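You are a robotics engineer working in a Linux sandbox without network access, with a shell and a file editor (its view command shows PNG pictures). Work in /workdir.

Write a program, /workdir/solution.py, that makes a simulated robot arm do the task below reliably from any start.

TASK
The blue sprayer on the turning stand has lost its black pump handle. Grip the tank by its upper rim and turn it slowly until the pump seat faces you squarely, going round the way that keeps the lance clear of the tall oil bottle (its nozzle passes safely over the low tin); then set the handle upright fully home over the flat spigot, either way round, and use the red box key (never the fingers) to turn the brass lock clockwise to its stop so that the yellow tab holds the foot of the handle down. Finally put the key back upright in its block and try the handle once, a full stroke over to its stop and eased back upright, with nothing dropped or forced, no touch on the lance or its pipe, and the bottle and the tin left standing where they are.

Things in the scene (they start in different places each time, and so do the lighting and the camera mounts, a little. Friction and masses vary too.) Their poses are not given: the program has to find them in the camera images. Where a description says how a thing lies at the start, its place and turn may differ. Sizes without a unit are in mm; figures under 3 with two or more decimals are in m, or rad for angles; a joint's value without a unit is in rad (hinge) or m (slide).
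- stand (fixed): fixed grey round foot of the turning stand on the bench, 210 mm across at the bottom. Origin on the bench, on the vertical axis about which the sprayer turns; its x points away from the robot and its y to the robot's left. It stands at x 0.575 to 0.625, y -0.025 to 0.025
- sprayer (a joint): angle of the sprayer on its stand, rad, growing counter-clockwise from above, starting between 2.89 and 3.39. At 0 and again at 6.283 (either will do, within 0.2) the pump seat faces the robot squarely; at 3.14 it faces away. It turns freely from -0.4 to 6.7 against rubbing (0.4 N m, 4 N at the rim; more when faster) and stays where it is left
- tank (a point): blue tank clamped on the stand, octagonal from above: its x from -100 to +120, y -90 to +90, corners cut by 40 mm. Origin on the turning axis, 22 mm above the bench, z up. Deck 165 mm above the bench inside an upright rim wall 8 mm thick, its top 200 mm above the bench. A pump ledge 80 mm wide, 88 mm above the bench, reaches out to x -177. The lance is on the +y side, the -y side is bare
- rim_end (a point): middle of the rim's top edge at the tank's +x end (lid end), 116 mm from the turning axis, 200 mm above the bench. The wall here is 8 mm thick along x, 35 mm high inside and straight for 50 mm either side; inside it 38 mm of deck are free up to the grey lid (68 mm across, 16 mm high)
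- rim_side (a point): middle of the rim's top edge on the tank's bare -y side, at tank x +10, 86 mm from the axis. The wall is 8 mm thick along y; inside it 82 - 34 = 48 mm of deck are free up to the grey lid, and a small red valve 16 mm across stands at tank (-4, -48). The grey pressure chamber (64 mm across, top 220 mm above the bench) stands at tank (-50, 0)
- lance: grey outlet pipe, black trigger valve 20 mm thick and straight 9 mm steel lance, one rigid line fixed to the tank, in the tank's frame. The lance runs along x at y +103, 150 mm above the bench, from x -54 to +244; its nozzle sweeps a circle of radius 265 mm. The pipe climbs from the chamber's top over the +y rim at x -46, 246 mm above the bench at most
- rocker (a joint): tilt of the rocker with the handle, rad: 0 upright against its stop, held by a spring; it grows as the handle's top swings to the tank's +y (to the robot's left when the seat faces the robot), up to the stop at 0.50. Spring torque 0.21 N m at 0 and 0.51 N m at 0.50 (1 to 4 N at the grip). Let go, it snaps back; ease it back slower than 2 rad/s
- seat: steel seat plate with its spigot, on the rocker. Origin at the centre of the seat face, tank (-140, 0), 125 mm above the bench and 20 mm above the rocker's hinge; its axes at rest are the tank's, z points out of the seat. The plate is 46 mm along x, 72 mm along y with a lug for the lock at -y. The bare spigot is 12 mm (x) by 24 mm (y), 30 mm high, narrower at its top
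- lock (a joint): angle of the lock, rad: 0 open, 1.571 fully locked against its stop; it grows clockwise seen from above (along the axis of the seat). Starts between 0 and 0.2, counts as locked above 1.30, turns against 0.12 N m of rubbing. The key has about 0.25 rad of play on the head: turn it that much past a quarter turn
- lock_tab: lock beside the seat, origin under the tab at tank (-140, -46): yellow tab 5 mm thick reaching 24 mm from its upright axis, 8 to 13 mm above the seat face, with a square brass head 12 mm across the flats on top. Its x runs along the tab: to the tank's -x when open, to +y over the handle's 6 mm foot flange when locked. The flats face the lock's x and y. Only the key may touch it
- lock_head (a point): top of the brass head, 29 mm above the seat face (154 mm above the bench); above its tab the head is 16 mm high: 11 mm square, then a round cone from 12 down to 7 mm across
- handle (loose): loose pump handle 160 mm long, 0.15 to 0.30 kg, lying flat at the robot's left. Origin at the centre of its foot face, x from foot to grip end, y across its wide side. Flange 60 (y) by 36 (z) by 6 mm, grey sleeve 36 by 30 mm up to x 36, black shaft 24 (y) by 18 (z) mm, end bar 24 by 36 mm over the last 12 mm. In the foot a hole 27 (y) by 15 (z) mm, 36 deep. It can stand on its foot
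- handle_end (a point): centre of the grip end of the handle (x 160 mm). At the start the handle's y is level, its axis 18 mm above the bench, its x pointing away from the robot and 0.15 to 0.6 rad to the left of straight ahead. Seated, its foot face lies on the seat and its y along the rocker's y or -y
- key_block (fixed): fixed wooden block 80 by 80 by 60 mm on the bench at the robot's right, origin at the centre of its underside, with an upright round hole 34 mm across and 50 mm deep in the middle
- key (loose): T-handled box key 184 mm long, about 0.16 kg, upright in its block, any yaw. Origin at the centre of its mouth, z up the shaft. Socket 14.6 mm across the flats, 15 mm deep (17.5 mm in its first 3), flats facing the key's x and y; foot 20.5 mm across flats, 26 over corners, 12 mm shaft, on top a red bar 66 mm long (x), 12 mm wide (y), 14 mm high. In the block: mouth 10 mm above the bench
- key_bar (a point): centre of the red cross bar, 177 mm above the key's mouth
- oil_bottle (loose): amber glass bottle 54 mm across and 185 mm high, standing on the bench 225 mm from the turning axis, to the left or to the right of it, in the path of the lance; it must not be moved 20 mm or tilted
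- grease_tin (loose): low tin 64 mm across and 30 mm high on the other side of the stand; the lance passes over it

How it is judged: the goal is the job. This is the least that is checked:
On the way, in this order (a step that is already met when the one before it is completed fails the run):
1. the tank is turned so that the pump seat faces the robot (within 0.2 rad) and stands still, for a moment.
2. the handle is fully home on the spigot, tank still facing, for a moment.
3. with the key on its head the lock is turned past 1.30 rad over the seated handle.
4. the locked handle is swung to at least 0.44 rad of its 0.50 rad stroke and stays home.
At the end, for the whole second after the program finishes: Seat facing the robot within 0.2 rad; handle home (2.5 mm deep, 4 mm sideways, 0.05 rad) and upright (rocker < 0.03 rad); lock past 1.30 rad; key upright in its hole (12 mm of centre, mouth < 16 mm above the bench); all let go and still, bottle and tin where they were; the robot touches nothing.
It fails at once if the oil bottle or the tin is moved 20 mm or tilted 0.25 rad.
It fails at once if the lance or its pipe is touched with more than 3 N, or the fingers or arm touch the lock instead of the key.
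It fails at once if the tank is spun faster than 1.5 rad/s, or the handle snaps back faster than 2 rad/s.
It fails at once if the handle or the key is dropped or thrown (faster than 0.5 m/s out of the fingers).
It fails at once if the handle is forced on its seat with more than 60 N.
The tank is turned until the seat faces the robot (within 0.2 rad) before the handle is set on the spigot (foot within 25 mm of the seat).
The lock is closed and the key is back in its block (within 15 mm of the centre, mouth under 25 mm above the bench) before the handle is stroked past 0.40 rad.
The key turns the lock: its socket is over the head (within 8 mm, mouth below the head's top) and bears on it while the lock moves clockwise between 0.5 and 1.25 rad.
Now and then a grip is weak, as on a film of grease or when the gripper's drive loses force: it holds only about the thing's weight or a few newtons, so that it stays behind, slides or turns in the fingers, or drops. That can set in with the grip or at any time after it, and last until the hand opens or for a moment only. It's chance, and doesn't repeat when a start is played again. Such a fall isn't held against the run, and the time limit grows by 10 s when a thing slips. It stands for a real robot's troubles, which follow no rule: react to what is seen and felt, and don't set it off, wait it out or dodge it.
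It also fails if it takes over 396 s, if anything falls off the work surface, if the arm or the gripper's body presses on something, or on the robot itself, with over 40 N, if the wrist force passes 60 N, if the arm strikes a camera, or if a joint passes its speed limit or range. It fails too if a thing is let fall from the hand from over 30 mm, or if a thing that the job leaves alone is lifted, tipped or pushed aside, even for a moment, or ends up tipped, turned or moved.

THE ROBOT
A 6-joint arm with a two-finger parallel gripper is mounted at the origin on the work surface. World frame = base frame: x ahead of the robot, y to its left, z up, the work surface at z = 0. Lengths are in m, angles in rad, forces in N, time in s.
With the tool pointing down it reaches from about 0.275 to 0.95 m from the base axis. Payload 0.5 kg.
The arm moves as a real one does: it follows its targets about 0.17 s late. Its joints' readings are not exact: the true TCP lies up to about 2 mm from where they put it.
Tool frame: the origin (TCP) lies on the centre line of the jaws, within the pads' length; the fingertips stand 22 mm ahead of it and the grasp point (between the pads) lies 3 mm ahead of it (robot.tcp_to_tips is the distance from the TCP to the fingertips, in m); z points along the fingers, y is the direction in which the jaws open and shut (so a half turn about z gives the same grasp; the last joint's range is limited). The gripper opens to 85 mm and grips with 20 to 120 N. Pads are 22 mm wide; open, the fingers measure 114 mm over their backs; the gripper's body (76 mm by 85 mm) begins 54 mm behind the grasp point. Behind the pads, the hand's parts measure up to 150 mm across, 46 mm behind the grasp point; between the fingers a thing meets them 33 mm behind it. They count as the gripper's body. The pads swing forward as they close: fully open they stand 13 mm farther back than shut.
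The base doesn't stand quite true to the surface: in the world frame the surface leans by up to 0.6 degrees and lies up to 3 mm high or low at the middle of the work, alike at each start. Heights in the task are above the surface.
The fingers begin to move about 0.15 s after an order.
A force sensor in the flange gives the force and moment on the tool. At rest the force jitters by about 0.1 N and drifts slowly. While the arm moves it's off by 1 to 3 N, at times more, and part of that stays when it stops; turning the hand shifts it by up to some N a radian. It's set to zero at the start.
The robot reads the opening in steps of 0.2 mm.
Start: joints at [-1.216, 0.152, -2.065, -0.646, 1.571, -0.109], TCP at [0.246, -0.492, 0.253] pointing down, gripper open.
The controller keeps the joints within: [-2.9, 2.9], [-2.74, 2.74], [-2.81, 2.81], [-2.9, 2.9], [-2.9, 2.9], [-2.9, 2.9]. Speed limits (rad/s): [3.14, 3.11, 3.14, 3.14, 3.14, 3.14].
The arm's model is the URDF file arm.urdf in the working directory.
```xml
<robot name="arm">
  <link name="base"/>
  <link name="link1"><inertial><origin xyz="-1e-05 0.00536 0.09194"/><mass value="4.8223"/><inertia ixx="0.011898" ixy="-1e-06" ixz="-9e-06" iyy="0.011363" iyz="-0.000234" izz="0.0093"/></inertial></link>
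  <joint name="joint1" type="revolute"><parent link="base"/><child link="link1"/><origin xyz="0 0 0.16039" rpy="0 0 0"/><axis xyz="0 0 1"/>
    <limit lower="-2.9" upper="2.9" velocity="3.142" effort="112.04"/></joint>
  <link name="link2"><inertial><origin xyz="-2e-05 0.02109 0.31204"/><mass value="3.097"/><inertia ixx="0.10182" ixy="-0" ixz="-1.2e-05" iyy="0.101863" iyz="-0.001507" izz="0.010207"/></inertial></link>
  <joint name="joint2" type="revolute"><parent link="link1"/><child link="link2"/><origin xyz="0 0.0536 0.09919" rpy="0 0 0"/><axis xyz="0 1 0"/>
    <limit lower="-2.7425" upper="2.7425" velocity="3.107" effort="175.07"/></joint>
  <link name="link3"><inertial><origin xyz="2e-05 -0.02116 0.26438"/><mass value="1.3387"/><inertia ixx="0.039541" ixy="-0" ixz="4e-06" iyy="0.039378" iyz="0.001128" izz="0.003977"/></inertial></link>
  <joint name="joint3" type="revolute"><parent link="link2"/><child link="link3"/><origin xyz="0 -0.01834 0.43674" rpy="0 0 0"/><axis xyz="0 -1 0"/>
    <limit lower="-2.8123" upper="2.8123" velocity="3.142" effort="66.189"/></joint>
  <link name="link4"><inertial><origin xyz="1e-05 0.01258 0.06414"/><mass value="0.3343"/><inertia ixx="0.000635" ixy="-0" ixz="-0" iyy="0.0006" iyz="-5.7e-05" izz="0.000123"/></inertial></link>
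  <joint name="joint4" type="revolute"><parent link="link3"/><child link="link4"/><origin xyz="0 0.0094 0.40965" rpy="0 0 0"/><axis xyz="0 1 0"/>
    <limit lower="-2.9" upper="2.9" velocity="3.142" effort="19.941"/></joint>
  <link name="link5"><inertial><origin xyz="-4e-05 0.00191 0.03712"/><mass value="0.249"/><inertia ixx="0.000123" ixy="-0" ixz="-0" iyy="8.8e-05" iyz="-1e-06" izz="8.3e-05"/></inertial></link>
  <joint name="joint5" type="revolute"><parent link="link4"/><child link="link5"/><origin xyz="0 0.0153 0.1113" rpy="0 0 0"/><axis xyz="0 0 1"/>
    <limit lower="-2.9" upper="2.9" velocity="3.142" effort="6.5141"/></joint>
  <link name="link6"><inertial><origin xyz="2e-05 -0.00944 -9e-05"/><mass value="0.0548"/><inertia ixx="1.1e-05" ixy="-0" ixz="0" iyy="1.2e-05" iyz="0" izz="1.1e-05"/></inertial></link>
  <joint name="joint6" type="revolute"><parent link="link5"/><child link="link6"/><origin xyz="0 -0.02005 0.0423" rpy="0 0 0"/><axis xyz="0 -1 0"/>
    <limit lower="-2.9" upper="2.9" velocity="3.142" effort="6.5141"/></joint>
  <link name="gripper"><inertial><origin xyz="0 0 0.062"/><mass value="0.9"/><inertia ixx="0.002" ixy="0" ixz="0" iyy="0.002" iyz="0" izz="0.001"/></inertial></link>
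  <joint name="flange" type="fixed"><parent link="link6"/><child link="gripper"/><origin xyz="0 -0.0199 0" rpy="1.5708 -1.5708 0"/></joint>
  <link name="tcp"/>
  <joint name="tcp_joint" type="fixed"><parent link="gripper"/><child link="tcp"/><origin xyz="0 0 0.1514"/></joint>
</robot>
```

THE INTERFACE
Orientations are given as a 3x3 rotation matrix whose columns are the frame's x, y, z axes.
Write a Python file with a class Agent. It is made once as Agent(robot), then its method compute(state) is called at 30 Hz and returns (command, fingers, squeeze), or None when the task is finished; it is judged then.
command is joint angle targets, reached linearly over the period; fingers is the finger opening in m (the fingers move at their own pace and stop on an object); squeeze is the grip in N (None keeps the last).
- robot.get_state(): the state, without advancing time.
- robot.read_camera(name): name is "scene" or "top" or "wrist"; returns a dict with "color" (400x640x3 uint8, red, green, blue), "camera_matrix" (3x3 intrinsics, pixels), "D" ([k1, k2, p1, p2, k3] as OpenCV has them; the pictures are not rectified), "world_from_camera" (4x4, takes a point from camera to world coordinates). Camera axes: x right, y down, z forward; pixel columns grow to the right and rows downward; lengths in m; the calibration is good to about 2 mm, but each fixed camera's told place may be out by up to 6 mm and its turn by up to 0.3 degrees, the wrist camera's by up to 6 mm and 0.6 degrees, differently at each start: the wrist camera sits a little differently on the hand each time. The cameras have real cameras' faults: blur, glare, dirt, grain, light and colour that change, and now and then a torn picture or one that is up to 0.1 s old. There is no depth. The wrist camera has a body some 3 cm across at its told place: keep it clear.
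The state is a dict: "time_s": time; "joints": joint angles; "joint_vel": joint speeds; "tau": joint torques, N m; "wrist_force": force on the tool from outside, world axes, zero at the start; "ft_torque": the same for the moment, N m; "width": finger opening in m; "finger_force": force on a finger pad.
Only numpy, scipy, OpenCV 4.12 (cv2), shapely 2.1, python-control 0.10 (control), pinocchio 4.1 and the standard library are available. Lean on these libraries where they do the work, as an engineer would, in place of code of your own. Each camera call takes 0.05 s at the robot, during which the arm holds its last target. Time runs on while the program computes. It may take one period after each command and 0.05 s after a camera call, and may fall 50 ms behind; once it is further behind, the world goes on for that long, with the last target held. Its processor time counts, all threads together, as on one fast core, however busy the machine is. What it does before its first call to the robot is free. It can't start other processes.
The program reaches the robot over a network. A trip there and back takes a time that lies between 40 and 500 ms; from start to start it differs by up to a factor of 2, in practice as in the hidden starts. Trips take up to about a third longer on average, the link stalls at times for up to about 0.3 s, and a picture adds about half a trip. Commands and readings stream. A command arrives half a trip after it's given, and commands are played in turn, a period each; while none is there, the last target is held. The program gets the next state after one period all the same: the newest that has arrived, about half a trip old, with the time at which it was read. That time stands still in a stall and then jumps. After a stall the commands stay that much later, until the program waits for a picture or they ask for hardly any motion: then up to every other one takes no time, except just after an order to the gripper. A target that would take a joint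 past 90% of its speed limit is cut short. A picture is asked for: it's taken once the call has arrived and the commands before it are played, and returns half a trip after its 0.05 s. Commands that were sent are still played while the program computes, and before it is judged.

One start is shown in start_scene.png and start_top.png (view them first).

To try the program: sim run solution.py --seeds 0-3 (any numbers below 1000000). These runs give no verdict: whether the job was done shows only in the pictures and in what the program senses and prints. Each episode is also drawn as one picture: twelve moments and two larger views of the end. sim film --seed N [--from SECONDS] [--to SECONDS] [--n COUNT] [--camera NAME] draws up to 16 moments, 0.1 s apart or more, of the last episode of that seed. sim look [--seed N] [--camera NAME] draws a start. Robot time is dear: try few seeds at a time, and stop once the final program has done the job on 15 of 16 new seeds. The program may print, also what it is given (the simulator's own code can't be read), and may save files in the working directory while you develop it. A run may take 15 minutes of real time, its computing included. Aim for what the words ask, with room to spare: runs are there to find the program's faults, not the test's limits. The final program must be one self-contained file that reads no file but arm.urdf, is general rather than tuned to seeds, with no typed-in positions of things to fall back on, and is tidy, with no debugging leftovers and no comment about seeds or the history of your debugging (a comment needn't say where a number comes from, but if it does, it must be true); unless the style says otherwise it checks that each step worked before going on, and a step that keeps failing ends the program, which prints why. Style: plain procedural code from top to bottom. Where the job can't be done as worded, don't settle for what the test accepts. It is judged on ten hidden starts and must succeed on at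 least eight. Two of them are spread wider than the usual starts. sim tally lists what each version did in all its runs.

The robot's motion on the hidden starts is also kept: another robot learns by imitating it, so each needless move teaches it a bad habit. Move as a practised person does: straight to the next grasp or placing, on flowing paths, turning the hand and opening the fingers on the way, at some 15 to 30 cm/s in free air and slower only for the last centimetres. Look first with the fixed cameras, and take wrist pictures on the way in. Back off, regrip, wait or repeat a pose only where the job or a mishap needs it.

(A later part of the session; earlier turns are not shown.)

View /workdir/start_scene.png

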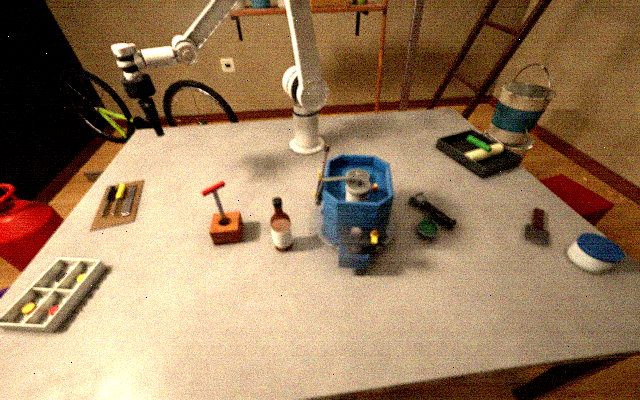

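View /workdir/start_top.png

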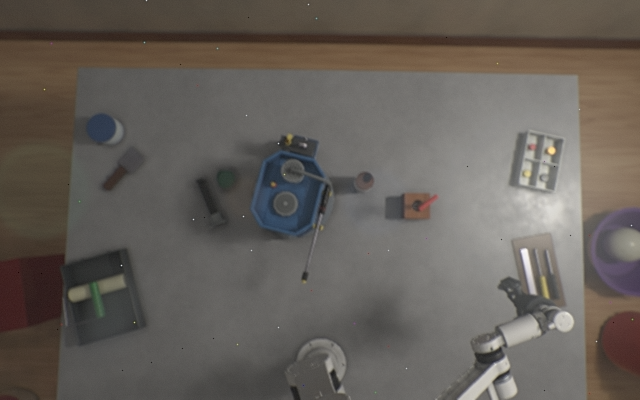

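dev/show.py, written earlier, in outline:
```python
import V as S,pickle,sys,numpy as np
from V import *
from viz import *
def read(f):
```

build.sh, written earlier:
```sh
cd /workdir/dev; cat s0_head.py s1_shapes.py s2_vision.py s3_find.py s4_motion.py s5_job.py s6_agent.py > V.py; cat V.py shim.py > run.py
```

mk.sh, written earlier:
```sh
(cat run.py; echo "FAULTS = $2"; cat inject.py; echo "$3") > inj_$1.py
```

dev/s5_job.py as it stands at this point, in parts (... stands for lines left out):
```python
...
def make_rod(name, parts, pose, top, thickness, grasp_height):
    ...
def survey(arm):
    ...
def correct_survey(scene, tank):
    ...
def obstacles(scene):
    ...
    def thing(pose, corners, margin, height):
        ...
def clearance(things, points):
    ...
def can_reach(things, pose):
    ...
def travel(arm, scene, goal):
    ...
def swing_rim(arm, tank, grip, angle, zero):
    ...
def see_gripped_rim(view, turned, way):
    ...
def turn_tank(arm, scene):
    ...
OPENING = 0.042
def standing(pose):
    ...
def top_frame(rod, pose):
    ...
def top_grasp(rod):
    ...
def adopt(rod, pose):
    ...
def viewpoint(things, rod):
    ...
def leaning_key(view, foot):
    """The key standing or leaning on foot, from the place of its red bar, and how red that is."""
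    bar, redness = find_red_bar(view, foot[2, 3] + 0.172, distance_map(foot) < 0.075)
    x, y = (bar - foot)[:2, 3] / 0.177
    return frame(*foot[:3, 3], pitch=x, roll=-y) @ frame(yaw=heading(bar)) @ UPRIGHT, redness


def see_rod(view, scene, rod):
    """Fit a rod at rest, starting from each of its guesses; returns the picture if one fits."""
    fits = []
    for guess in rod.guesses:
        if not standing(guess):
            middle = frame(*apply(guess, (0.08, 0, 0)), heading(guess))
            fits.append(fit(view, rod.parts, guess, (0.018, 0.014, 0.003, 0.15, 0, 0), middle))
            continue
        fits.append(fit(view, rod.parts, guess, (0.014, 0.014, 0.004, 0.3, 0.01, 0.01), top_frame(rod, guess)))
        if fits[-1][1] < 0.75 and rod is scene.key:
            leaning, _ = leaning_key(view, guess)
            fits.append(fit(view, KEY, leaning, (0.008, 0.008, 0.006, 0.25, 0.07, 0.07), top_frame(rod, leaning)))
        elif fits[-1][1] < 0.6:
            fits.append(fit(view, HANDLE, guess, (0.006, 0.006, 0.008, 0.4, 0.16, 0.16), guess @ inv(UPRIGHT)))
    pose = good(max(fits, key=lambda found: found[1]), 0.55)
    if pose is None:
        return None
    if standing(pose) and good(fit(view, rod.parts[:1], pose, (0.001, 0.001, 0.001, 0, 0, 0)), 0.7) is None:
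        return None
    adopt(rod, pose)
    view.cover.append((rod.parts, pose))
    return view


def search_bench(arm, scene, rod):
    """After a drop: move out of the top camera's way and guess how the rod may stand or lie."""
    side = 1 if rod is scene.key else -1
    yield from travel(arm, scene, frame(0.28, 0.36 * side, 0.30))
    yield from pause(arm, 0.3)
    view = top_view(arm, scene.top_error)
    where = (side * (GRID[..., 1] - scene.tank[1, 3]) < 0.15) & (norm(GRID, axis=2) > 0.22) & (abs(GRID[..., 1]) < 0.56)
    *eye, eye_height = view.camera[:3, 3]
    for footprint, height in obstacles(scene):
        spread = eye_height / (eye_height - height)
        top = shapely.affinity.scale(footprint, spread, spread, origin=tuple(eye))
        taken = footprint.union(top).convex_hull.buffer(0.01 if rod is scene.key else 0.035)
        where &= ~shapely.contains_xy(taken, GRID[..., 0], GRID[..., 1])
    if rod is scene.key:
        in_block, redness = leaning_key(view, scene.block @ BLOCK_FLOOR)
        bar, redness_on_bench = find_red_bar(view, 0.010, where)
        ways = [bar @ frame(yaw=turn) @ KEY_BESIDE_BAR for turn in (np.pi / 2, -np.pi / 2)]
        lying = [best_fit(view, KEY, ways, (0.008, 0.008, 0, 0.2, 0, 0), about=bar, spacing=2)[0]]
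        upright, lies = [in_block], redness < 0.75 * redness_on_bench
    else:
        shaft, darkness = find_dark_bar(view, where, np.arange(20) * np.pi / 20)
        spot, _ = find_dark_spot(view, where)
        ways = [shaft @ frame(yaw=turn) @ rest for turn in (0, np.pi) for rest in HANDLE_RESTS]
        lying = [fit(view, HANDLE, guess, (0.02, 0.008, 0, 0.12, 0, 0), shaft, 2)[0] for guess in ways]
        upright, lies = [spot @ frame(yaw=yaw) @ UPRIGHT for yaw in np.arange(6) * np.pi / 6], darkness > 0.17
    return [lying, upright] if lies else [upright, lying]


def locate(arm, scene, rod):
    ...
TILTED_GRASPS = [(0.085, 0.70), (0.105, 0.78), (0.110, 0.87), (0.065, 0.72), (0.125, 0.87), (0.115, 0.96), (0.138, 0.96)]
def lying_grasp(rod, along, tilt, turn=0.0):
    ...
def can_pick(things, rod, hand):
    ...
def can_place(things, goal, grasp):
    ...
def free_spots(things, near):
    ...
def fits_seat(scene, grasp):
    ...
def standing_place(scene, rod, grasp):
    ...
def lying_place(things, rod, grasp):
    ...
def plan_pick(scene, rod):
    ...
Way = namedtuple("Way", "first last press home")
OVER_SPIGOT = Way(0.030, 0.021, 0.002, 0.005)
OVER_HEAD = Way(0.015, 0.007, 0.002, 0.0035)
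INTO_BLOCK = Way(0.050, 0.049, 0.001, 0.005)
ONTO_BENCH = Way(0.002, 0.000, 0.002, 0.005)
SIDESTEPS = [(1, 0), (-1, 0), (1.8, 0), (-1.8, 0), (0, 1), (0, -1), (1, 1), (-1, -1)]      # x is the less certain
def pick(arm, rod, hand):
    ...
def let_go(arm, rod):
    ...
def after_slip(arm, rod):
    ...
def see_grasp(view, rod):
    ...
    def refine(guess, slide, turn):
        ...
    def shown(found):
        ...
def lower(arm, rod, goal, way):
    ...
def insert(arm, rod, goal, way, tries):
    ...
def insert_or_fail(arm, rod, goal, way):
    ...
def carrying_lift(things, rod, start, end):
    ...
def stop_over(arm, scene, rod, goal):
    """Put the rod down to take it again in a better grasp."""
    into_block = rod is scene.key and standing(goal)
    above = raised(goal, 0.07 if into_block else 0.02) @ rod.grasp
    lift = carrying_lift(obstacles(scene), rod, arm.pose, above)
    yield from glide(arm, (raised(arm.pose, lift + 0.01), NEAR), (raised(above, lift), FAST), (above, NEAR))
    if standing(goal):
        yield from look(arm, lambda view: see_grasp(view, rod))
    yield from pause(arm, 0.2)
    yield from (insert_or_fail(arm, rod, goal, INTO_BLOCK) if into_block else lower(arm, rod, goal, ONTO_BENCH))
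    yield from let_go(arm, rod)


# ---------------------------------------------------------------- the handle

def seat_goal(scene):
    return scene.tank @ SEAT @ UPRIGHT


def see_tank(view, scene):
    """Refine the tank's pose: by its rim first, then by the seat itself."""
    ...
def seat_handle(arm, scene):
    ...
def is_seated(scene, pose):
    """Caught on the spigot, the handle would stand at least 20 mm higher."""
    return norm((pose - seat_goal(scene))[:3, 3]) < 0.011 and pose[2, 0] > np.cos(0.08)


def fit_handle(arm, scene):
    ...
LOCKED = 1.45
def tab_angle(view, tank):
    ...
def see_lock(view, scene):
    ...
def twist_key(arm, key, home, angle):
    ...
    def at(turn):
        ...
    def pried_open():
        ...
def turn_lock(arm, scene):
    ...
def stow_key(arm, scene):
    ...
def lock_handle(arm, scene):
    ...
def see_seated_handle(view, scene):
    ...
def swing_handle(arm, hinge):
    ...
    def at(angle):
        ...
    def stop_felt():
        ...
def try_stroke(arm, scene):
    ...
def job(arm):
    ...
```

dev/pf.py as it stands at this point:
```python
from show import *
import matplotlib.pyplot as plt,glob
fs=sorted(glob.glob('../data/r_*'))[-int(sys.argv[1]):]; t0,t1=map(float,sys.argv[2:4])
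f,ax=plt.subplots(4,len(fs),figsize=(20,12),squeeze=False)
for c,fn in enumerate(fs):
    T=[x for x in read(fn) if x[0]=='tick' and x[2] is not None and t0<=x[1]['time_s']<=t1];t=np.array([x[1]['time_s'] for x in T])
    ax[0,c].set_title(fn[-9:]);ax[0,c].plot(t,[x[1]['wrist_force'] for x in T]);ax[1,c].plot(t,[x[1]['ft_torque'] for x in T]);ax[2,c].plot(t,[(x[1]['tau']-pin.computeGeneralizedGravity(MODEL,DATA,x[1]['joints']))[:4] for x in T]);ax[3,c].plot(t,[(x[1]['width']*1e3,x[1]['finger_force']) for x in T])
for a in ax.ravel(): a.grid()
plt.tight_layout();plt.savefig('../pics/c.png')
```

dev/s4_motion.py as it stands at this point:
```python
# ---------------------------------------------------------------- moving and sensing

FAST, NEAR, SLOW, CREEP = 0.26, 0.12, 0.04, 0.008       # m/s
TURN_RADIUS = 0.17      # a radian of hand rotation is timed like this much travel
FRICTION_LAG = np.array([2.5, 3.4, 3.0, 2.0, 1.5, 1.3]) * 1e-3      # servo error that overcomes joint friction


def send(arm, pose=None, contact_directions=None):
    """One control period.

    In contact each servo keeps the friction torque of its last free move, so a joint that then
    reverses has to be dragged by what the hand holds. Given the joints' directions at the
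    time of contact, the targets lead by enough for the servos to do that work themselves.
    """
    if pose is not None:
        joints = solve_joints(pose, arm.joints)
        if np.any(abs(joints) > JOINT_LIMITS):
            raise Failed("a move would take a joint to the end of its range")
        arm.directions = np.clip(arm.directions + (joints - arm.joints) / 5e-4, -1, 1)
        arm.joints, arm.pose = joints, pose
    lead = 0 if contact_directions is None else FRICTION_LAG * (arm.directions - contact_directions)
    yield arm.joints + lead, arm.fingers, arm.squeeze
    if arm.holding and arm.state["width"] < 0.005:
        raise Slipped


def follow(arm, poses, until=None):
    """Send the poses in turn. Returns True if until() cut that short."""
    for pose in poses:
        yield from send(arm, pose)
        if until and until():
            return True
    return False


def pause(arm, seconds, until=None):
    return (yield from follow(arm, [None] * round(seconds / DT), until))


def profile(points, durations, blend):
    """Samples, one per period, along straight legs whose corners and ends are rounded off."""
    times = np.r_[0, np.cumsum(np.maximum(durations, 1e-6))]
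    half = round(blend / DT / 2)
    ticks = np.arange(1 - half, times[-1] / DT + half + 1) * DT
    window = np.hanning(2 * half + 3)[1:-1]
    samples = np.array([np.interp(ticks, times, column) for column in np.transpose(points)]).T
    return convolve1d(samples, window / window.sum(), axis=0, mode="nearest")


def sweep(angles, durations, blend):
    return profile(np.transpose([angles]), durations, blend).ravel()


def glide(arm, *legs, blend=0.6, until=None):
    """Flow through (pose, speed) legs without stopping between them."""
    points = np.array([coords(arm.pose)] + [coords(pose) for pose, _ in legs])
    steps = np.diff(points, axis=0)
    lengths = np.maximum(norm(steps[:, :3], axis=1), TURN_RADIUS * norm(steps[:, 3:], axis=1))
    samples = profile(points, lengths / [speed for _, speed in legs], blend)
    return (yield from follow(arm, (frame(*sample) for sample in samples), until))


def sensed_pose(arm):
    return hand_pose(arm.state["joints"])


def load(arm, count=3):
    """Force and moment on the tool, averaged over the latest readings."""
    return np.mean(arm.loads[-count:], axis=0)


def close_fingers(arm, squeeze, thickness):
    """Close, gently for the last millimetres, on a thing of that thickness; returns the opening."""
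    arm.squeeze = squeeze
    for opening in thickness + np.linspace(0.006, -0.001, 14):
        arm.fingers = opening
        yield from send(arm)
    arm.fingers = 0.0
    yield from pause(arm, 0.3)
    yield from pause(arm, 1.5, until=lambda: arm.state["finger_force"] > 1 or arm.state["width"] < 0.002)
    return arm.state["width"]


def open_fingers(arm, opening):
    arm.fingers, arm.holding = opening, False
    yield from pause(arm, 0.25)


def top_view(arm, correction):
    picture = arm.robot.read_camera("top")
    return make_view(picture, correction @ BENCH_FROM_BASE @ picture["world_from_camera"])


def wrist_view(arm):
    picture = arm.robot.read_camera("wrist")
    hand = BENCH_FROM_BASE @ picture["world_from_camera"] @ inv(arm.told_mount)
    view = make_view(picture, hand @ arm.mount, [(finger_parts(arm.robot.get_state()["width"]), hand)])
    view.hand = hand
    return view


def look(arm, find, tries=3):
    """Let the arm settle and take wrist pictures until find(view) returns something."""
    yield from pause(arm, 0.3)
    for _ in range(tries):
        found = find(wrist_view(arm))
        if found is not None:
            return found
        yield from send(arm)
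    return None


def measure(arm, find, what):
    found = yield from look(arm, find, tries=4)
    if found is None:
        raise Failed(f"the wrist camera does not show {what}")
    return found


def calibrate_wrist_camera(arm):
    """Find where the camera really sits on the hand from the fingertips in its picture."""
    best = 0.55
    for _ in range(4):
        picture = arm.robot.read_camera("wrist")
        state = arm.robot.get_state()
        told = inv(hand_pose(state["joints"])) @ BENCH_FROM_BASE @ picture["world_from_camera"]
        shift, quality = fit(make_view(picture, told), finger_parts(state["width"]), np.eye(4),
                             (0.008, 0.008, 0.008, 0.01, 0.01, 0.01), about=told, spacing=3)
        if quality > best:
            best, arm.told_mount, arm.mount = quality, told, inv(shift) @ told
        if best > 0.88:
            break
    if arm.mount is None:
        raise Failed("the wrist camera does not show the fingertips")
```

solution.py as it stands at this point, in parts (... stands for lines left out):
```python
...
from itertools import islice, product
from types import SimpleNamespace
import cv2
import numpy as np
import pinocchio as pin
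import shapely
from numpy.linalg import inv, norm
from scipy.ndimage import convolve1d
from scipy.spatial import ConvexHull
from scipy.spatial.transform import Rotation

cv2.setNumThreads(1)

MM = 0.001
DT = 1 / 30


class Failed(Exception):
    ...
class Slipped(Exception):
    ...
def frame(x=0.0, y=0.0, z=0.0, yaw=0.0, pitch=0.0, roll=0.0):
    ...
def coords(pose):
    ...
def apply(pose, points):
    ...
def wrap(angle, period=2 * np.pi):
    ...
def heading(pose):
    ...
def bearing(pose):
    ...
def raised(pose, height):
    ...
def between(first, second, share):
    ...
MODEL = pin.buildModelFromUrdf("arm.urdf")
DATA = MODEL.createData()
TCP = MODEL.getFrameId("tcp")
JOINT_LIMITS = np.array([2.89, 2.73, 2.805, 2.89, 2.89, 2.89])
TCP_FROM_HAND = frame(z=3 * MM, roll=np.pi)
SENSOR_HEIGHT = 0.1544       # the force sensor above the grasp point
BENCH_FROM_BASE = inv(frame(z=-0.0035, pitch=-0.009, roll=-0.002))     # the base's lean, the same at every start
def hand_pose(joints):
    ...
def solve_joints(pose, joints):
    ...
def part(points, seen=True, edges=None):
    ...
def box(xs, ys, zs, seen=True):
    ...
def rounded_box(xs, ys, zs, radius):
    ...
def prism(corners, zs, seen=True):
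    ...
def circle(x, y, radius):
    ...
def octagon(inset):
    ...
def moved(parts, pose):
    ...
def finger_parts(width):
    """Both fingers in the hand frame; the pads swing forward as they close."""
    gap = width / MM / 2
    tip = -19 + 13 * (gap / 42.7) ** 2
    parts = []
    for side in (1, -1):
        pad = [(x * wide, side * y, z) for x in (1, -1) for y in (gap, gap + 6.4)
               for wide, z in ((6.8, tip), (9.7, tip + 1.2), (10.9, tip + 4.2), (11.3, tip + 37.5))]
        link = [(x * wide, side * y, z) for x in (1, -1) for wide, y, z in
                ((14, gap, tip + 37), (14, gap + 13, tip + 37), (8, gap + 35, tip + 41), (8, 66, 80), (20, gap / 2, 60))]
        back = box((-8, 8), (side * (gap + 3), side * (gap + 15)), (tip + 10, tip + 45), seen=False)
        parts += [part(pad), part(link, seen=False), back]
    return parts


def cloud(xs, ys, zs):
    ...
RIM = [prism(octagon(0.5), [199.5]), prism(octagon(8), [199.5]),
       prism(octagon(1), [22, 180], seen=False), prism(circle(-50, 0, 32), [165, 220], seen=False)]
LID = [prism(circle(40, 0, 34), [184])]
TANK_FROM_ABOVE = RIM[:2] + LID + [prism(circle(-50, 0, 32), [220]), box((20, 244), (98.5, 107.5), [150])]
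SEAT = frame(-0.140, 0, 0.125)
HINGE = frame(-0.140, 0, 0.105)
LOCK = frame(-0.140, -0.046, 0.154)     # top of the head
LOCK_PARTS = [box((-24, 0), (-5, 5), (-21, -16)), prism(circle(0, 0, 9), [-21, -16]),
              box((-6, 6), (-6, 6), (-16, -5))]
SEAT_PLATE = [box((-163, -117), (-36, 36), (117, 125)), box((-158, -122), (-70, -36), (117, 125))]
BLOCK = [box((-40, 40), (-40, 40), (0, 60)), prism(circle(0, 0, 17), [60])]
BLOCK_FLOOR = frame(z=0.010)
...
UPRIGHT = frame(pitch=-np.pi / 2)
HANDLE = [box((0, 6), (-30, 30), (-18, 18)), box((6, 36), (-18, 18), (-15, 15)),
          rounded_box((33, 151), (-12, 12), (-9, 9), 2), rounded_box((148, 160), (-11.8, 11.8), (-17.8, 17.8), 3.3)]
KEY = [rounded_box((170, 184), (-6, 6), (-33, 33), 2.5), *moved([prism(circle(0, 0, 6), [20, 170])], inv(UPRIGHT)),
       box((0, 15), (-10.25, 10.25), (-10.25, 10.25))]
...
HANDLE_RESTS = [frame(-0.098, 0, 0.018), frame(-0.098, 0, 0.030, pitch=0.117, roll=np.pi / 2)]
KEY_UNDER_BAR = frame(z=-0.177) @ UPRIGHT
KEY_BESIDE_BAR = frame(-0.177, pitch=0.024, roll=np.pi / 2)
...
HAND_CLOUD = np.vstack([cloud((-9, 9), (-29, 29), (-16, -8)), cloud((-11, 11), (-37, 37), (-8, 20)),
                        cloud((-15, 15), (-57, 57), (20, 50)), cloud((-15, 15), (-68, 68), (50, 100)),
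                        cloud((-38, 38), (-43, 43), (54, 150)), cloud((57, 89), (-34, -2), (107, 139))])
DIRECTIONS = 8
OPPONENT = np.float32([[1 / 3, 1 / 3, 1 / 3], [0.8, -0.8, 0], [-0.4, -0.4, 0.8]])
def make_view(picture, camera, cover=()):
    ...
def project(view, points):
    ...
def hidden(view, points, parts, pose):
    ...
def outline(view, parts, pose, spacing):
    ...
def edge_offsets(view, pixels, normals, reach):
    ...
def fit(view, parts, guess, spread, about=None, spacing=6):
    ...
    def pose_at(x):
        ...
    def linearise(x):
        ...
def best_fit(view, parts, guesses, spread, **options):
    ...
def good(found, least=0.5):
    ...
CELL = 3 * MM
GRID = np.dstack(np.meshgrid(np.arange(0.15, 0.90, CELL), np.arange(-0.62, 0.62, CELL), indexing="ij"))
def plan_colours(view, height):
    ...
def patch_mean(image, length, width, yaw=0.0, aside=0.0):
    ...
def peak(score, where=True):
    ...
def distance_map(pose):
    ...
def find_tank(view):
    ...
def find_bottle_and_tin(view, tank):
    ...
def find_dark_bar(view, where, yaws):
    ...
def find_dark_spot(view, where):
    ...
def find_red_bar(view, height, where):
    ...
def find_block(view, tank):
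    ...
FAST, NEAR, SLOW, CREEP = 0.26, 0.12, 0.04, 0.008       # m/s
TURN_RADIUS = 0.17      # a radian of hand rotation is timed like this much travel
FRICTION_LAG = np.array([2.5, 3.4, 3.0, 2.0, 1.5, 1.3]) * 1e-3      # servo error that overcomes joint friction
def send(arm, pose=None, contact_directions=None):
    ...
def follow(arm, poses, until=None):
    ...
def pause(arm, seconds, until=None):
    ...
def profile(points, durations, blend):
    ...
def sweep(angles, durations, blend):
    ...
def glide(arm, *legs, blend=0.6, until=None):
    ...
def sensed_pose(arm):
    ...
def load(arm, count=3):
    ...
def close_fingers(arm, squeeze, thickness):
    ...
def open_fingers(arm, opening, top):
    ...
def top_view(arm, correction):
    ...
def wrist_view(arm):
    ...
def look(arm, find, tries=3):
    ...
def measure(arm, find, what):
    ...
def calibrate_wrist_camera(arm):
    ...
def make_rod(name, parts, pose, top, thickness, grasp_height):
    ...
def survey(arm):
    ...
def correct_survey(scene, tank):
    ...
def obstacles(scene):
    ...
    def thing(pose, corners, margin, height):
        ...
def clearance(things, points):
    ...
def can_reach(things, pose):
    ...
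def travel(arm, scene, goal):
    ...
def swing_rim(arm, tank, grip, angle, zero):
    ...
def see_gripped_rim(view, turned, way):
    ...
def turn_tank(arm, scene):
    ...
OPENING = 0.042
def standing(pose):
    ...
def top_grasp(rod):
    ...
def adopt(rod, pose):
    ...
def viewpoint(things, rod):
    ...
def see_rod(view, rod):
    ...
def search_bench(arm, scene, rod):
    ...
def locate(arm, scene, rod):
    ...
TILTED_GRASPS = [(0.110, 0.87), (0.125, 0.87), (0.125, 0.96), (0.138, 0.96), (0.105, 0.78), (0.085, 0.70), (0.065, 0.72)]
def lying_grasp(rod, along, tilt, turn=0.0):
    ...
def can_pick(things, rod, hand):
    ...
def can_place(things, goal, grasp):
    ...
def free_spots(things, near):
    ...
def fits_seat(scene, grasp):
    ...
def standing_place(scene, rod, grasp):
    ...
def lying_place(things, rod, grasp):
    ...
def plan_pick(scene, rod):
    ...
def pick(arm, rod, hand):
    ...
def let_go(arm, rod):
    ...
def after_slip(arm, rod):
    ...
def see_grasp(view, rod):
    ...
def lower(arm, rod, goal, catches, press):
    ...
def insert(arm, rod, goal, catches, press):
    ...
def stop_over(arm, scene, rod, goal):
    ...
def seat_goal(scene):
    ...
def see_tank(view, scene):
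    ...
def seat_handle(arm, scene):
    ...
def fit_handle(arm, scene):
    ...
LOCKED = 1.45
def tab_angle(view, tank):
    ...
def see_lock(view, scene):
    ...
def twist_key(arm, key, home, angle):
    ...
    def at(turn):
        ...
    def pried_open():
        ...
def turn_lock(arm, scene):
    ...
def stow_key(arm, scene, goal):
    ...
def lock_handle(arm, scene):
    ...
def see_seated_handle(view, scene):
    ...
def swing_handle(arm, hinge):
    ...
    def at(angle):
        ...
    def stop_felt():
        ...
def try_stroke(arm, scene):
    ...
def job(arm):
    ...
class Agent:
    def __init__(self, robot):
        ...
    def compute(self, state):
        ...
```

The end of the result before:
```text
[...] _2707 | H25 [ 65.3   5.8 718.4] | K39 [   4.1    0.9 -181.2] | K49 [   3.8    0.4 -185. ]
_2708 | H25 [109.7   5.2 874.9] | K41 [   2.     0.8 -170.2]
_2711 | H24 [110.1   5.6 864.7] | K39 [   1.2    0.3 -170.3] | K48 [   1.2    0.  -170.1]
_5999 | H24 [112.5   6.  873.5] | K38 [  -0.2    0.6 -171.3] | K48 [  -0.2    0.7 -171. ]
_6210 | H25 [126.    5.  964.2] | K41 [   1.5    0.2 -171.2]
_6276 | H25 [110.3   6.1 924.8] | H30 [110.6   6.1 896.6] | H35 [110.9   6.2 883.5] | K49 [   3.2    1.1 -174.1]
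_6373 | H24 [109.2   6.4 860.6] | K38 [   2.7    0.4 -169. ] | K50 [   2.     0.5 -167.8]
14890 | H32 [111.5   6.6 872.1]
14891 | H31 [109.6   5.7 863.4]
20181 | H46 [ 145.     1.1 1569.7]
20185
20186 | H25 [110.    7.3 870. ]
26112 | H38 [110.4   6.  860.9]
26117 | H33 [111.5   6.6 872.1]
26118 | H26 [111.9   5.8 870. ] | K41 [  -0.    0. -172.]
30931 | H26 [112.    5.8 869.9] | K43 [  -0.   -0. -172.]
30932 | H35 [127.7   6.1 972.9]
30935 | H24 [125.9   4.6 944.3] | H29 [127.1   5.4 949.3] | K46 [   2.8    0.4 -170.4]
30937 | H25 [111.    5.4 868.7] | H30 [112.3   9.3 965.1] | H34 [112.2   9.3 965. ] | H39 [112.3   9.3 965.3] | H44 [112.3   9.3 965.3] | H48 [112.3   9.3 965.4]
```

```bash
cd /workdir/dev; python - <<'E'
def rep(a,b):
    global s
    assert s.count(a)==1,a
    s=s.replace(a,b)
s=open('s5_job.py').read()
old=s[s.index('    yield from glide(arm, (raised(arm.pose, lift + 0.01)'):s.index('# ---------------------------------------------------------------- the handle\n')]
rep(old,'''    legs = (raised(arm.pose, lift + 0.01), NEAR), (raised(above, lift), FAST), (above, NEAR)
    if standing(goal):
        yield from glide(arm, *legs)
        yield from look(arm, lambda view: see_grasp(view, rod))
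        yield from pause(arm, 0.2)
        yield from (insert_or_fail(arm, rod, goal, INTO_BLOCK) if into_block else lower(arm, rod, goal, ONTO_BENCH))
    else:
        yield from glide(arm, *legs, (raised(goal, 0.001) @ rod.grasp, SLOW))
        rod.guesses = [goal]
    yield from let_go(arm, rod)


''')
open('s5_job.py','w').write(s)
E
sh build.sh
sh mk.sh b "{}" "
_in = insert
def insert(arm, rod, goal, way, tries):
    if rod.name == 'handle':
        goal, tries = (frame(0.016) @ goal, 2) if _picks['handle'] == 1 else (frame(-0.0055) @ goal, tries)
    return (yield from _in(arm, rod, goal, way, tries))"
cd ..; (sim run dev/inj_b.py --seeds 26 > /tmp/b.txt 2>&1 & sim run dev/run.py --seeds 14,24,25 > /tmp/c.txt 2>&1; wait); cat /tmp/[bc].txt
```

```text
seed 26: ran (105.7 s, 2.73 s of it while the program computed)
  peaks (forces smoothed over 0.04 s; joint_speed as a share of its limit): {'wrist_N': 29.65, 'joint_speed': 0.89}
  printed:
    LOG /workdir/data/r_1799220698_6144.pkl
     14.1 turned [ 0.56 -0.07  0.01] 0.77
     18.3 see handle True 0.78 [0.32 0.32 0.02] [0.87 0.48 0.  ]
     18.3 plan handle q 0.78 [0.32 0.32 0.02] [0.09 0.7 ] None
     21.6 picked handle 1 23.9
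     28.6 lower handle 33.5 [-0.4  0.8 12. ]
     33.5 lower handle 29.1 [-4.6  1.5 12. ]
    The handle does not go home as it sits in the fingers.
     42.7 lower handle 2.15 [-3.2 -2.  17.7]
     45.2 see handle True 0.76 [0.46 0.21 0.  ] [ 0.   -0.01  1.  ]
     45.2 plan handle q 0.76 [0.46 0.21 0.  ] [0.15 1.57] None
     48.1 picked handle 2 23.9
     54.2 grasp handle [  1.   -0.2  -7.8   0.7 -47.8  -0.4] 0.83
     54.9 lower handle 29.4 [-0.74 -0.3  -0.97]
     61.9 lower handle 4.7 [ 2.4 -0.2 18.4]
     63.5 see handle True 0.93 [ 0.42 -0.06  0.13] [-0.   -0.01  1.  ]
     66.5 see key True 0.86 [ 0.5  -0.41  0.01] [ 0. -0.  1.]
     66.5 plan key q 0.91 [ 0.5  -0.41  0.01] [0.17 1.57] None
     69.4 picked key 1 12.
     72.0 lock 0.08 0.8 tank 0.
     76.8 lower key 2.44 [-2.7  2.1 13.8]
     81.8 lock 1.6 0.79 tank -0.01
     89.7 lower key 0.05 [-1.2  1.2  7.5]
     91.3 see key True 1. [ 0.5  -0.41  0.01] [-0.   -0.01  1.  ]
    101.8 stroke True
    Done: the handle is fitted, locked and tried.
seed 26 drawn, picture: /workdir/pics/film_61_26.png
1 run
seed 14: ran (74.2 s, 2.22 s of it while the program computed)
  peaks (forces smoothed over 0.04 s; joint_speed as a share of its limit): {'wrist_N': 22.76, 'joint_speed': 0.87}
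  printed:
    LOG /workdir/data/r_1799220697_6143.pkl
     14.3 turned [ 0.58 -0.02  0.01] 0.77
     18.5 see handle True 0.82 [0.35 0.42 0.02] [0.96 0.29 0.  ]
     18.5 plan handle q 0.82 [0.35 0.42 0.02] [0.08 0.7 ] None
     30.4 lower handle 1.15 [-3.3 -0.5 15.4]
     32.8 see handle True 0.98 [ 0.44 -0.01  0.13] [-0.01 -0.01  1.  ]
     35.8 see key True 1. [ 0.58 -0.34  0.01] [-0.   -0.01  1.  ]
     35.8 plan key q 0.92 [ 0.58 -0.34  0.01] [0.17 1.57] None
     41.2 lock 0.08 0.73 tank 0.01
     45.7 lower key -0.5 [-1.3 -0.7  8. ]
     50.8 lock 1.62 0.76 tank -0.
     58.5 lower key -0.67 [-0.3  0.   6.4]
     60.1 see key True 1. [ 0.58 -0.34  0.01] [-0.   -0.01  1.  ]
     70.4 stroke True
    Done: the handle is fitted, locked and tried.
seed 24: ran (82.2 s, 2.26 s of it while the program computed)
  peaks (forces smoothed over 0.04 s; joint_speed as a share of its limit): {'wrist_N': 24.55, 'joint_speed': 0.64}
  printed:
    LOG /workdir/data/r_1799220698_6146.pkl
     13.8 turned [ 0.54 -0.08  0.  ] 0.95
     18.2 see handle True 0.8 [0.37 0.44 0.02] [0.95 0.32 0.  ]
     18.2 plan handle q 0.8 [0.37 0.44 0.02] [0.12 0.96] None
    The handle slipped out of the fingers.
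     24.7 see handle True 0.85 [0.37 0.44 0.02] [0.95 0.31 0.  ]
     24.7 plan handle q 0.85 [0.37 0.44 0.02] [0.11 0.96] None
     37.1 lower handle 1.49 [-13.6   2.7  21.6]
     39.2 see handle True 1. [ 0.4  -0.07  0.13] [-0.01 -0.01  1.  ]
     42.4 see key True 1. [ 0.51 -0.48  0.01] [-0.01 -0.    1.  ]
     42.4 plan key q 0.95 [ 0.51 -0.48  0.01] [0.17 1.57] None
     48.0 lock 0.07 0.74 tank -0.
     52.8 lower key 0.92 [-1.8  1.1  8.8]
     57.8 lock 1.6 0.86 tank -0.
     65.9 lower key -1.07 [ 0.42 -0.56  0.88]
     67.5 see key True 0.86 [ 0.51 -0.48  0.01] [ 0. -0.  1.]
     78.4 stroke True
    Done: the handle is fitted, locked and tried.
seed 25: ran (76.99 s, 2.19 s of it while the program computed)
  peaks (forces smoothed over 0.04 s; joint_speed as a share of its limit): {'wrist_N': 26.69, 'joint_speed': 0.89}
  printed:
    LOG /workdir/data/r_1799220698_6150.pkl
     15.0 turned [0.56 0.06 0.01] 0.89
     18.8 see handle True 0.81 [0.36 0.27 0.02] [0.82 0.57 0.  ]
     18.8 plan handle q 0.81 [0.36 0.27 0.02] [0.09 0.7 ] None
     30.5 lower handle 2.24 [-7.9  0.1 22.3]
     32.9 see handle True 0.93 [0.42 0.06 0.13] [-0.   -0.01  1.  ]
     36.3 see key True 1. [ 0.37 -0.37  0.01] [-0.   -0.01  1.  ]
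     36.3 plan key q 0.91 [ 0.37 -0.37  0.01] [0.17 1.57] None
     42.1 lock -0.07 0.75 tank 0.01
     47.0 lower key 0.76 [-2.5  0.5 11.1]
     52.2 lock 1.63 0.81 tank 0.01
     60.5 lower key -0.61 [-0.9  0.4  7.4]
     62.1 see key True 0.97 [ 0.37 -0.37  0.01] [-0.01 -0.01  1.  ]
     73.1 stroke True
    Done: the handle is fitted, locked and tried.
seed 14 drawn, picture: /workdir/pics/film_63_14.png
seed 24 drawn, picture: /workdir/pics/film_63_24.png
seed 25 drawn, picture: /workdir/pics/film_63_25.png
3 run
```

```bash
cd /workdir/dev; cat > t35.py <<'E'
from show import *
import matplotlib.pyplot as plt,glob
fs=sorted(glob.glob('../data/r_*'))[-int(sys.argv[1]):]
f,ax=plt.subplots(len(fs),2,figsize=(20,13),squeeze=False)
for c,fn in enumerate(fs):
    T=[x for x in read(fn) if x[0]=='tick' and x[2] is not None];t=np.array([x[1]['time_s'] for x in T])
    ax[c,0].set_title(fn[-9:]);ax[c,0].plot(t,[x[1]['joint_vel'] for x in T]); ax[c,0].legend('123456',ncol=6)
    p=np.array([hand_pose(x[1]['joints'])[:3,3] for x in T]); q=np.array([x[3][:3,3] for x in T])
    ax[c,1].plot(t[1:],norm(np.diff(q,axis=0),axis=1)*30);ax[c,1].plot(t,p[:,2])
for a in ax.ravel(): a.grid()
plt.tight_layout();plt.savefig('../pics/c.png')
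E
python t35.py 4
```

View /workdir/pics/c.png

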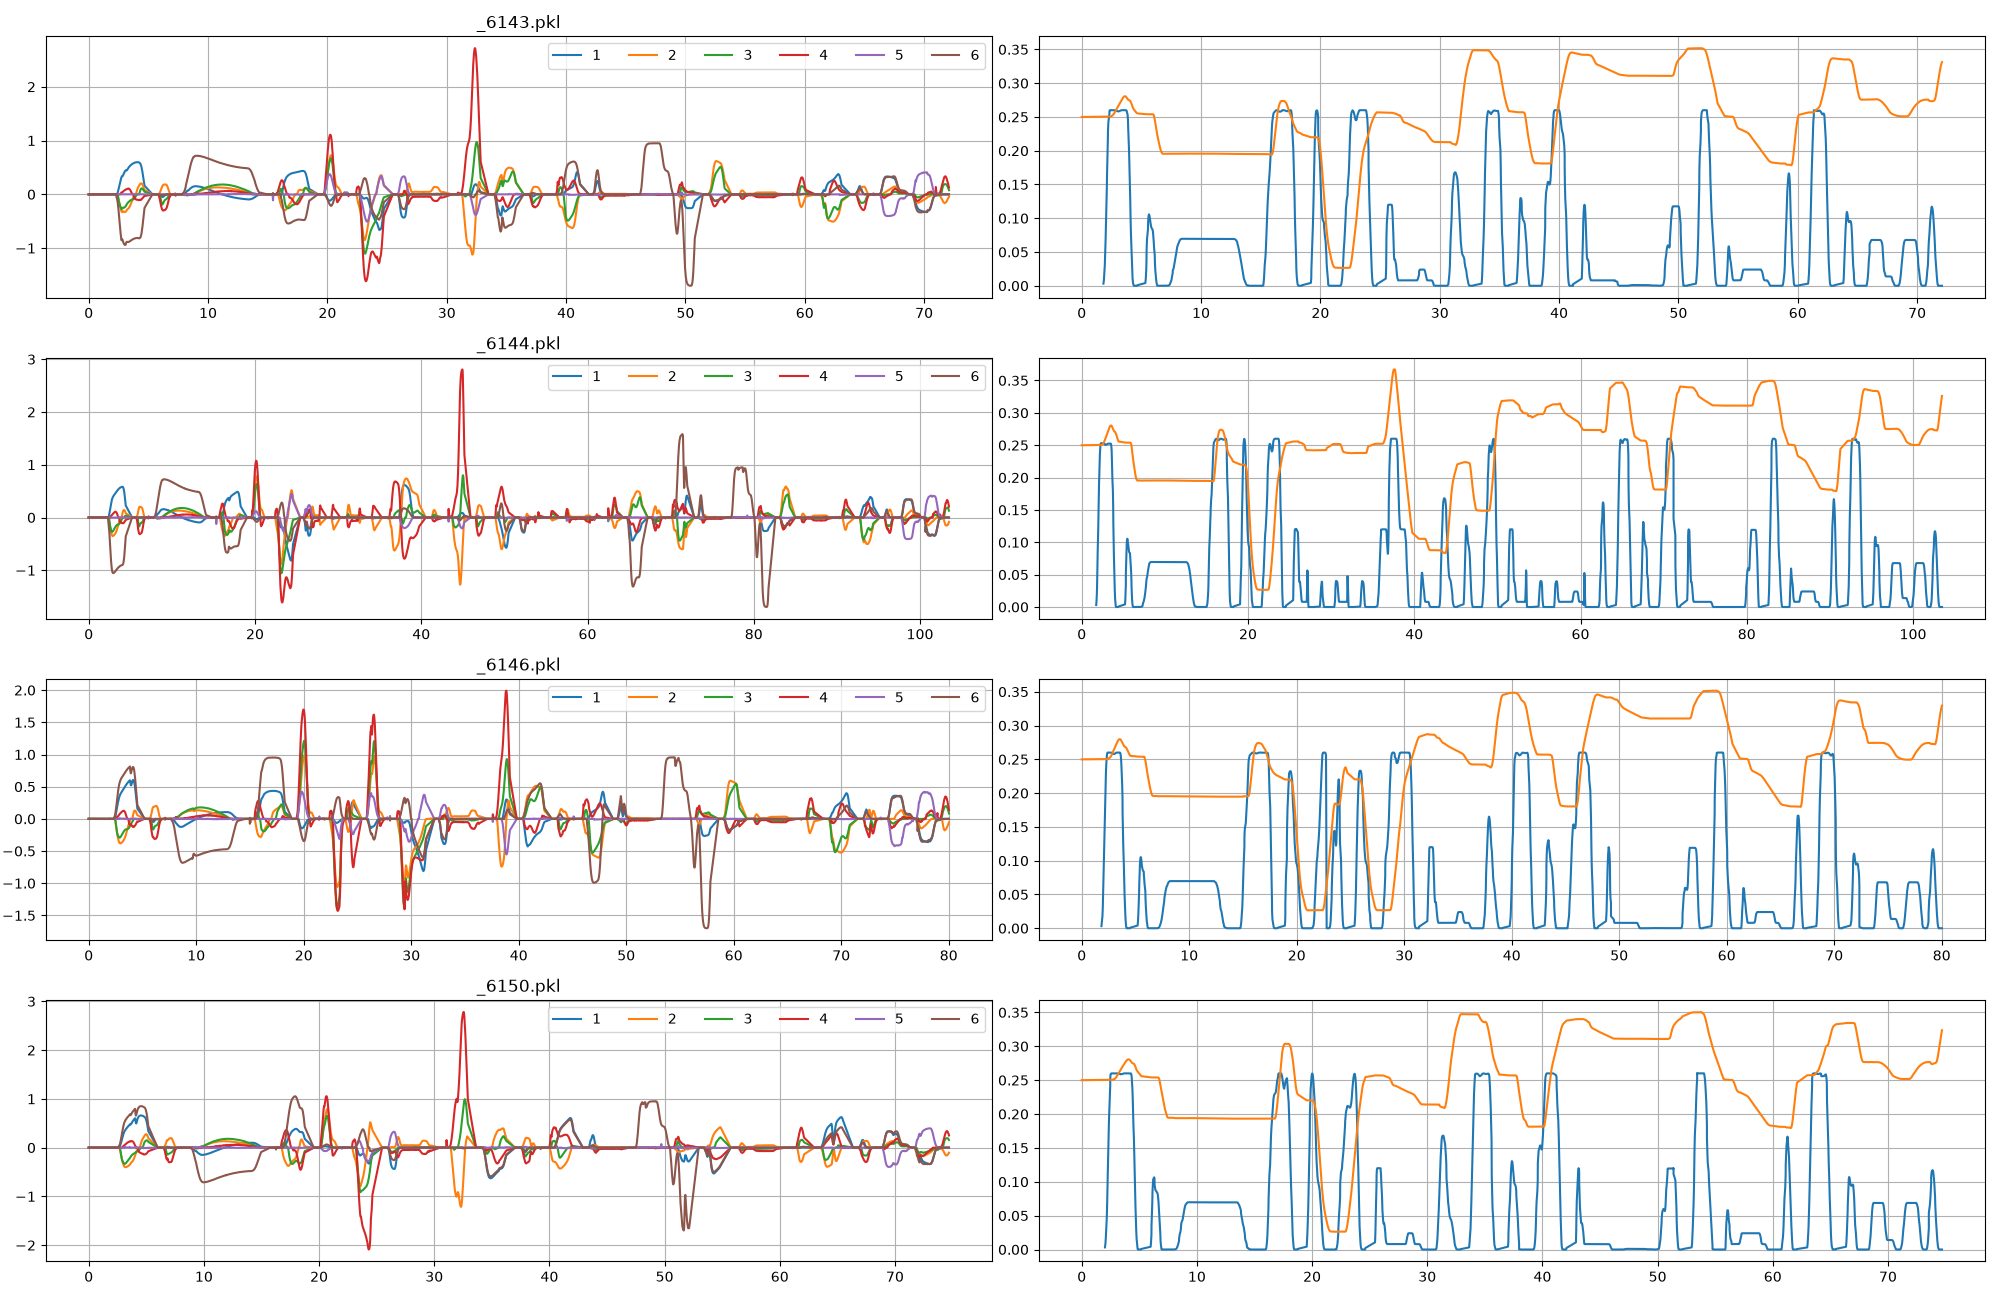

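```bash
cd /workdir/dev; python - <<'E'
def rep(a,b):
    global s
    assert s.count(a)==1,a
    s=s.replace(a,b)
s=open('s4_motion.py').read()
rep('TURN_RADIUS = 0.17      # a radian of hand rotation is timed like this much travel','TURN_RADII = np.array([0.18, 0.27, 0.27])       # a radian of yaw, pitch, roll is timed like this much travel')
rep('TURN_RADIUS * norm(steps[:, 3:], axis=1)','norm(TURN_RADII * steps[:, 3:], axis=1)')
open('s4_motion.py','w').write(s)
s=open('s5_job.py').read()
old=s[s.index('def see_rod'):s.index('def search_bench')]
rep(old,'''def fit_at_rest(view, scene, rod, guess):
    if not standing(guess):
        middle = frame(*apply(guess, (0.08, 0, 0)), heading(guess))
        return fit(view, rod.parts, guess, (0.018, 0.014, 0.003, 0.15, 0, 0), middle)
    upright = fit(view, rod.parts, guess, (0.014, 0.014, 0.004, 0.3, 0.01, 0.01), top_frame(rod, guess))
    if rod is scene.key and upright[1] < 0.75:
        guess, _ = leaning_key(view, guess)
        leaning = fit(view, KEY, guess, (0.008, 0.008, 0.006, 0.25, 0.07, 0.07), top_frame(rod, guess))
    elif rod is scene.handle and upright[1] < 0.6:
        leaning = fit(view, HANDLE, guess, (0.006, 0.006, 0.008, 0.4, 0.16, 0.16), guess @ inv(UPRIGHT))
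    else:
        return upright
    return max(upright, leaning, key=lambda found: found[1])


def see_rod(view, scene, rod):
    """Fit a rod at rest, starting from its guesses; returns the picture if it is there."""
    fits = []
    for guess in rod.guesses:
        fits.append(fit_at_rest(view, scene, rod, guess))
        if fits[-1][1] > 0.8:
            break
    pose = good(max(fits, key=lambda found: found[1]), 0.55)
    if pose is None:
        return None
    if standing(pose) and good(fit(view, rod.parts[:1], pose, (0.001, 0.001, 0.001, 0, 0, 0)), 0.7) is None:
        return None         # no bar on top: the outline has matched something else
    adopt(rod, pose)
    view.cover.append((rod.parts, pose))
    return view


''')
rep('would stand at least 20 mm higher','would stand some 20 mm higher')
open('s5_job.py','w').write(s)
E
sh build.sh; python -m pyflakes V.py 2>&1 | head; awk 'length>120{print FILENAME":"FNR": "$0}' s[0-6]*.py; python - <<'E'
import ast,re
src=open('/workdir/dev/V.py').read(); t=ast.parse(src)
names=[n.name for n in t.body if isinstance(n,(ast.FunctionDef,ast.ClassDef))]+[x.id for n in t.body if isinstance(n,ast.Assign) for tg in n.targets for x in ast.walk(tg) if isinstance(x,ast.Name)]+[a.asname or a.name for n in t.body if isinstance(n,(ast.Import,ast.ImportFrom)) for a in n.names]
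print([n for n in names if len(re.findall(r'\b'+re.escape(n)+r'\b',src))<2])
E
```

```text
V.py:21:1: 'scipy.spatial.transform.Rotation' imported but unused
s1_shapes.py:52:                 ((14, gap, tip + 37), (14, gap + 13, tip + 37), (8, gap + 35, tip + 41), (8, 66, 80), (20, gap / 2, 60))]
s5_job.py:257: TILTED_GRASPS = [(0.085, 0.70), (0.105, 0.78), (0.110, 0.87), (0.065, 0.72), (0.125, 0.87), (0.115, 0.96), (0.138, 0.96)]
s5_job.py:355:     """Open the fingers and plan their way out: up past the rod's top, and first back if the key's bar is across them."""
s5_job.py:684:         handle.pose = yield from measure(arm, lambda view: see_seated_handle(view, scene), "the handle upright on its seat")
['Agent', 'Rotation']
```

```bash
cd /workdir/dev; python - <<'E'
def rep(a,b):
    global s
    assert s.count(a)==1,a
    s=s.replace(a,b)
s=open('s0_head.py').read(); rep('from scipy.spatial.transform import Rotation\n',''); open('s0_head.py','w').write(s)
s=open('s1_shapes.py').read()
rep('''        link = [(x * wide, side * y, z) for x in (1, -1) for wide, y, z in
                ((14, gap, tip + 37), (14, gap + 13, tip + 37), (8, gap + 35, tip + 41), (8, 66, 80), (20, gap / 2, 60))]
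''','''        link = [(x * wide, side * y, z) for x in (1, -1)
                for wide, y, z in ((14, gap, tip + 37), (14, gap + 13, tip + 37), (8, gap + 35, tip + 41),
                                   (8, 66, 80), (20, gap / 2, 60))]
'''); open('s1_shapes.py','w').write(s)
s=open('s5_job.py').read()
rep('(0.065, 0.72), (0.125, 0.87)','(0.065, 0.72),\n                 (0.125, 0.87)')
rep('''"""Open the fingers and plan their way out: up past the rod's top, and first back if the key's bar is across them."""''','''"""Open the fingers and plan their way out: up past the top, but first back if the bar lies across them."""''')
rep('''scene), "the handle upright on its seat")''','''scene), "the handle on its seat")''')
open('s5_job.py','w').write(s)
E
sh build.sh; python -m pyflakes V.py; cp V.py ../solution.py; cd ..; sim run solution.py --seeds 100-107
```

```text
seed 100: ran (78.11 s, 2.25 s of it while the program computed)
  peaks (forces smoothed over 0.04 s; joint_speed as a share of its limit): {'wrist_N': 15.88, 'joint_speed': 0.63}
  printed:
    Done: the handle is fitted, locked and tried.
seed 101: ran (84.65 s, 2.33 s of it while the program computed)
  peaks (forces smoothed over 0.04 s; joint_speed as a share of its limit): {'wrist_N': 19.35, 'joint_speed': 0.52}
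  printed:
    The handle slipped out of the fingers.
    Done: the handle is fitted, locked and tried.
seed 102: ran (80.41 s, 2.24 s of it while the program computed)
  peaks (forces smoothed over 0.04 s; joint_speed as a share of its limit): {'wrist_N': 24.46, 'joint_speed': 0.52}
  printed:
    Done: the handle is fitted, locked and tried.
seed 103: ran (73.39 s, 1.82 s of it while the program computed)
  peaks (forces smoothed over 0.04 s; joint_speed as a share of its limit): {'wrist_N': 30.41, 'joint_speed': 0.51}
  printed:
    Done: the handle is fitted, locked and tried.
seed 104: ran (77.96 s, 1.89 s of it while the program computed)
  peaks (forces smoothed over 0.04 s; joint_speed as a share of its limit): {'wrist_N': 27.4, 'joint_speed': 0.6}
  printed:
    Done: the handle is fitted, locked and tried.
seed 105: ran (84.09 s, 2.03 s of it while the program computed)
  peaks (forces smoothed over 0.04 s; joint_speed as a share of its limit): {'wrist_N': 35.97, 'joint_speed': 0.51}
  printed:
    Done: the handle is fitted, locked and tried.
seed 106: ran (75.98 s, 2.09 s of it while the program computed)
  peaks (forces smoothed over 0.04 s; joint_speed as a share of its limit): {'wrist_N': 23.1, 'joint_speed': 0.61}
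  printed:
    Done: the handle is fitted, locked and tried.
seed 107: ran (8.72 s, 3.36 s of it while the program computed)
  peaks (forces smoothed over 0.04 s; joint_speed as a share of its limit): {'wrist_N': 0.09, 'joint_speed': 0.0}
  printed:
    Stopped: the top camera does not show the tank, bottle, tin, handle and key.
seed 100 drawn, picture: /workdir/pics/film_71_100.png
seed 101 drawn, picture: /workdir/pics/film_71_101.png
seed 102 drawn, picture: /workdir/pics/film_71_102.png
seed 103 drawn, picture: /workdir/pics/film_71_103.png
seed 104 drawn, picture: /workdir/pics/film_71_104.png
seed 105 drawn, picture: /workdir/pics/film_71_105.png
seed 106 drawn, picture: /workdir/pics/film_71_106.png
8 run
```

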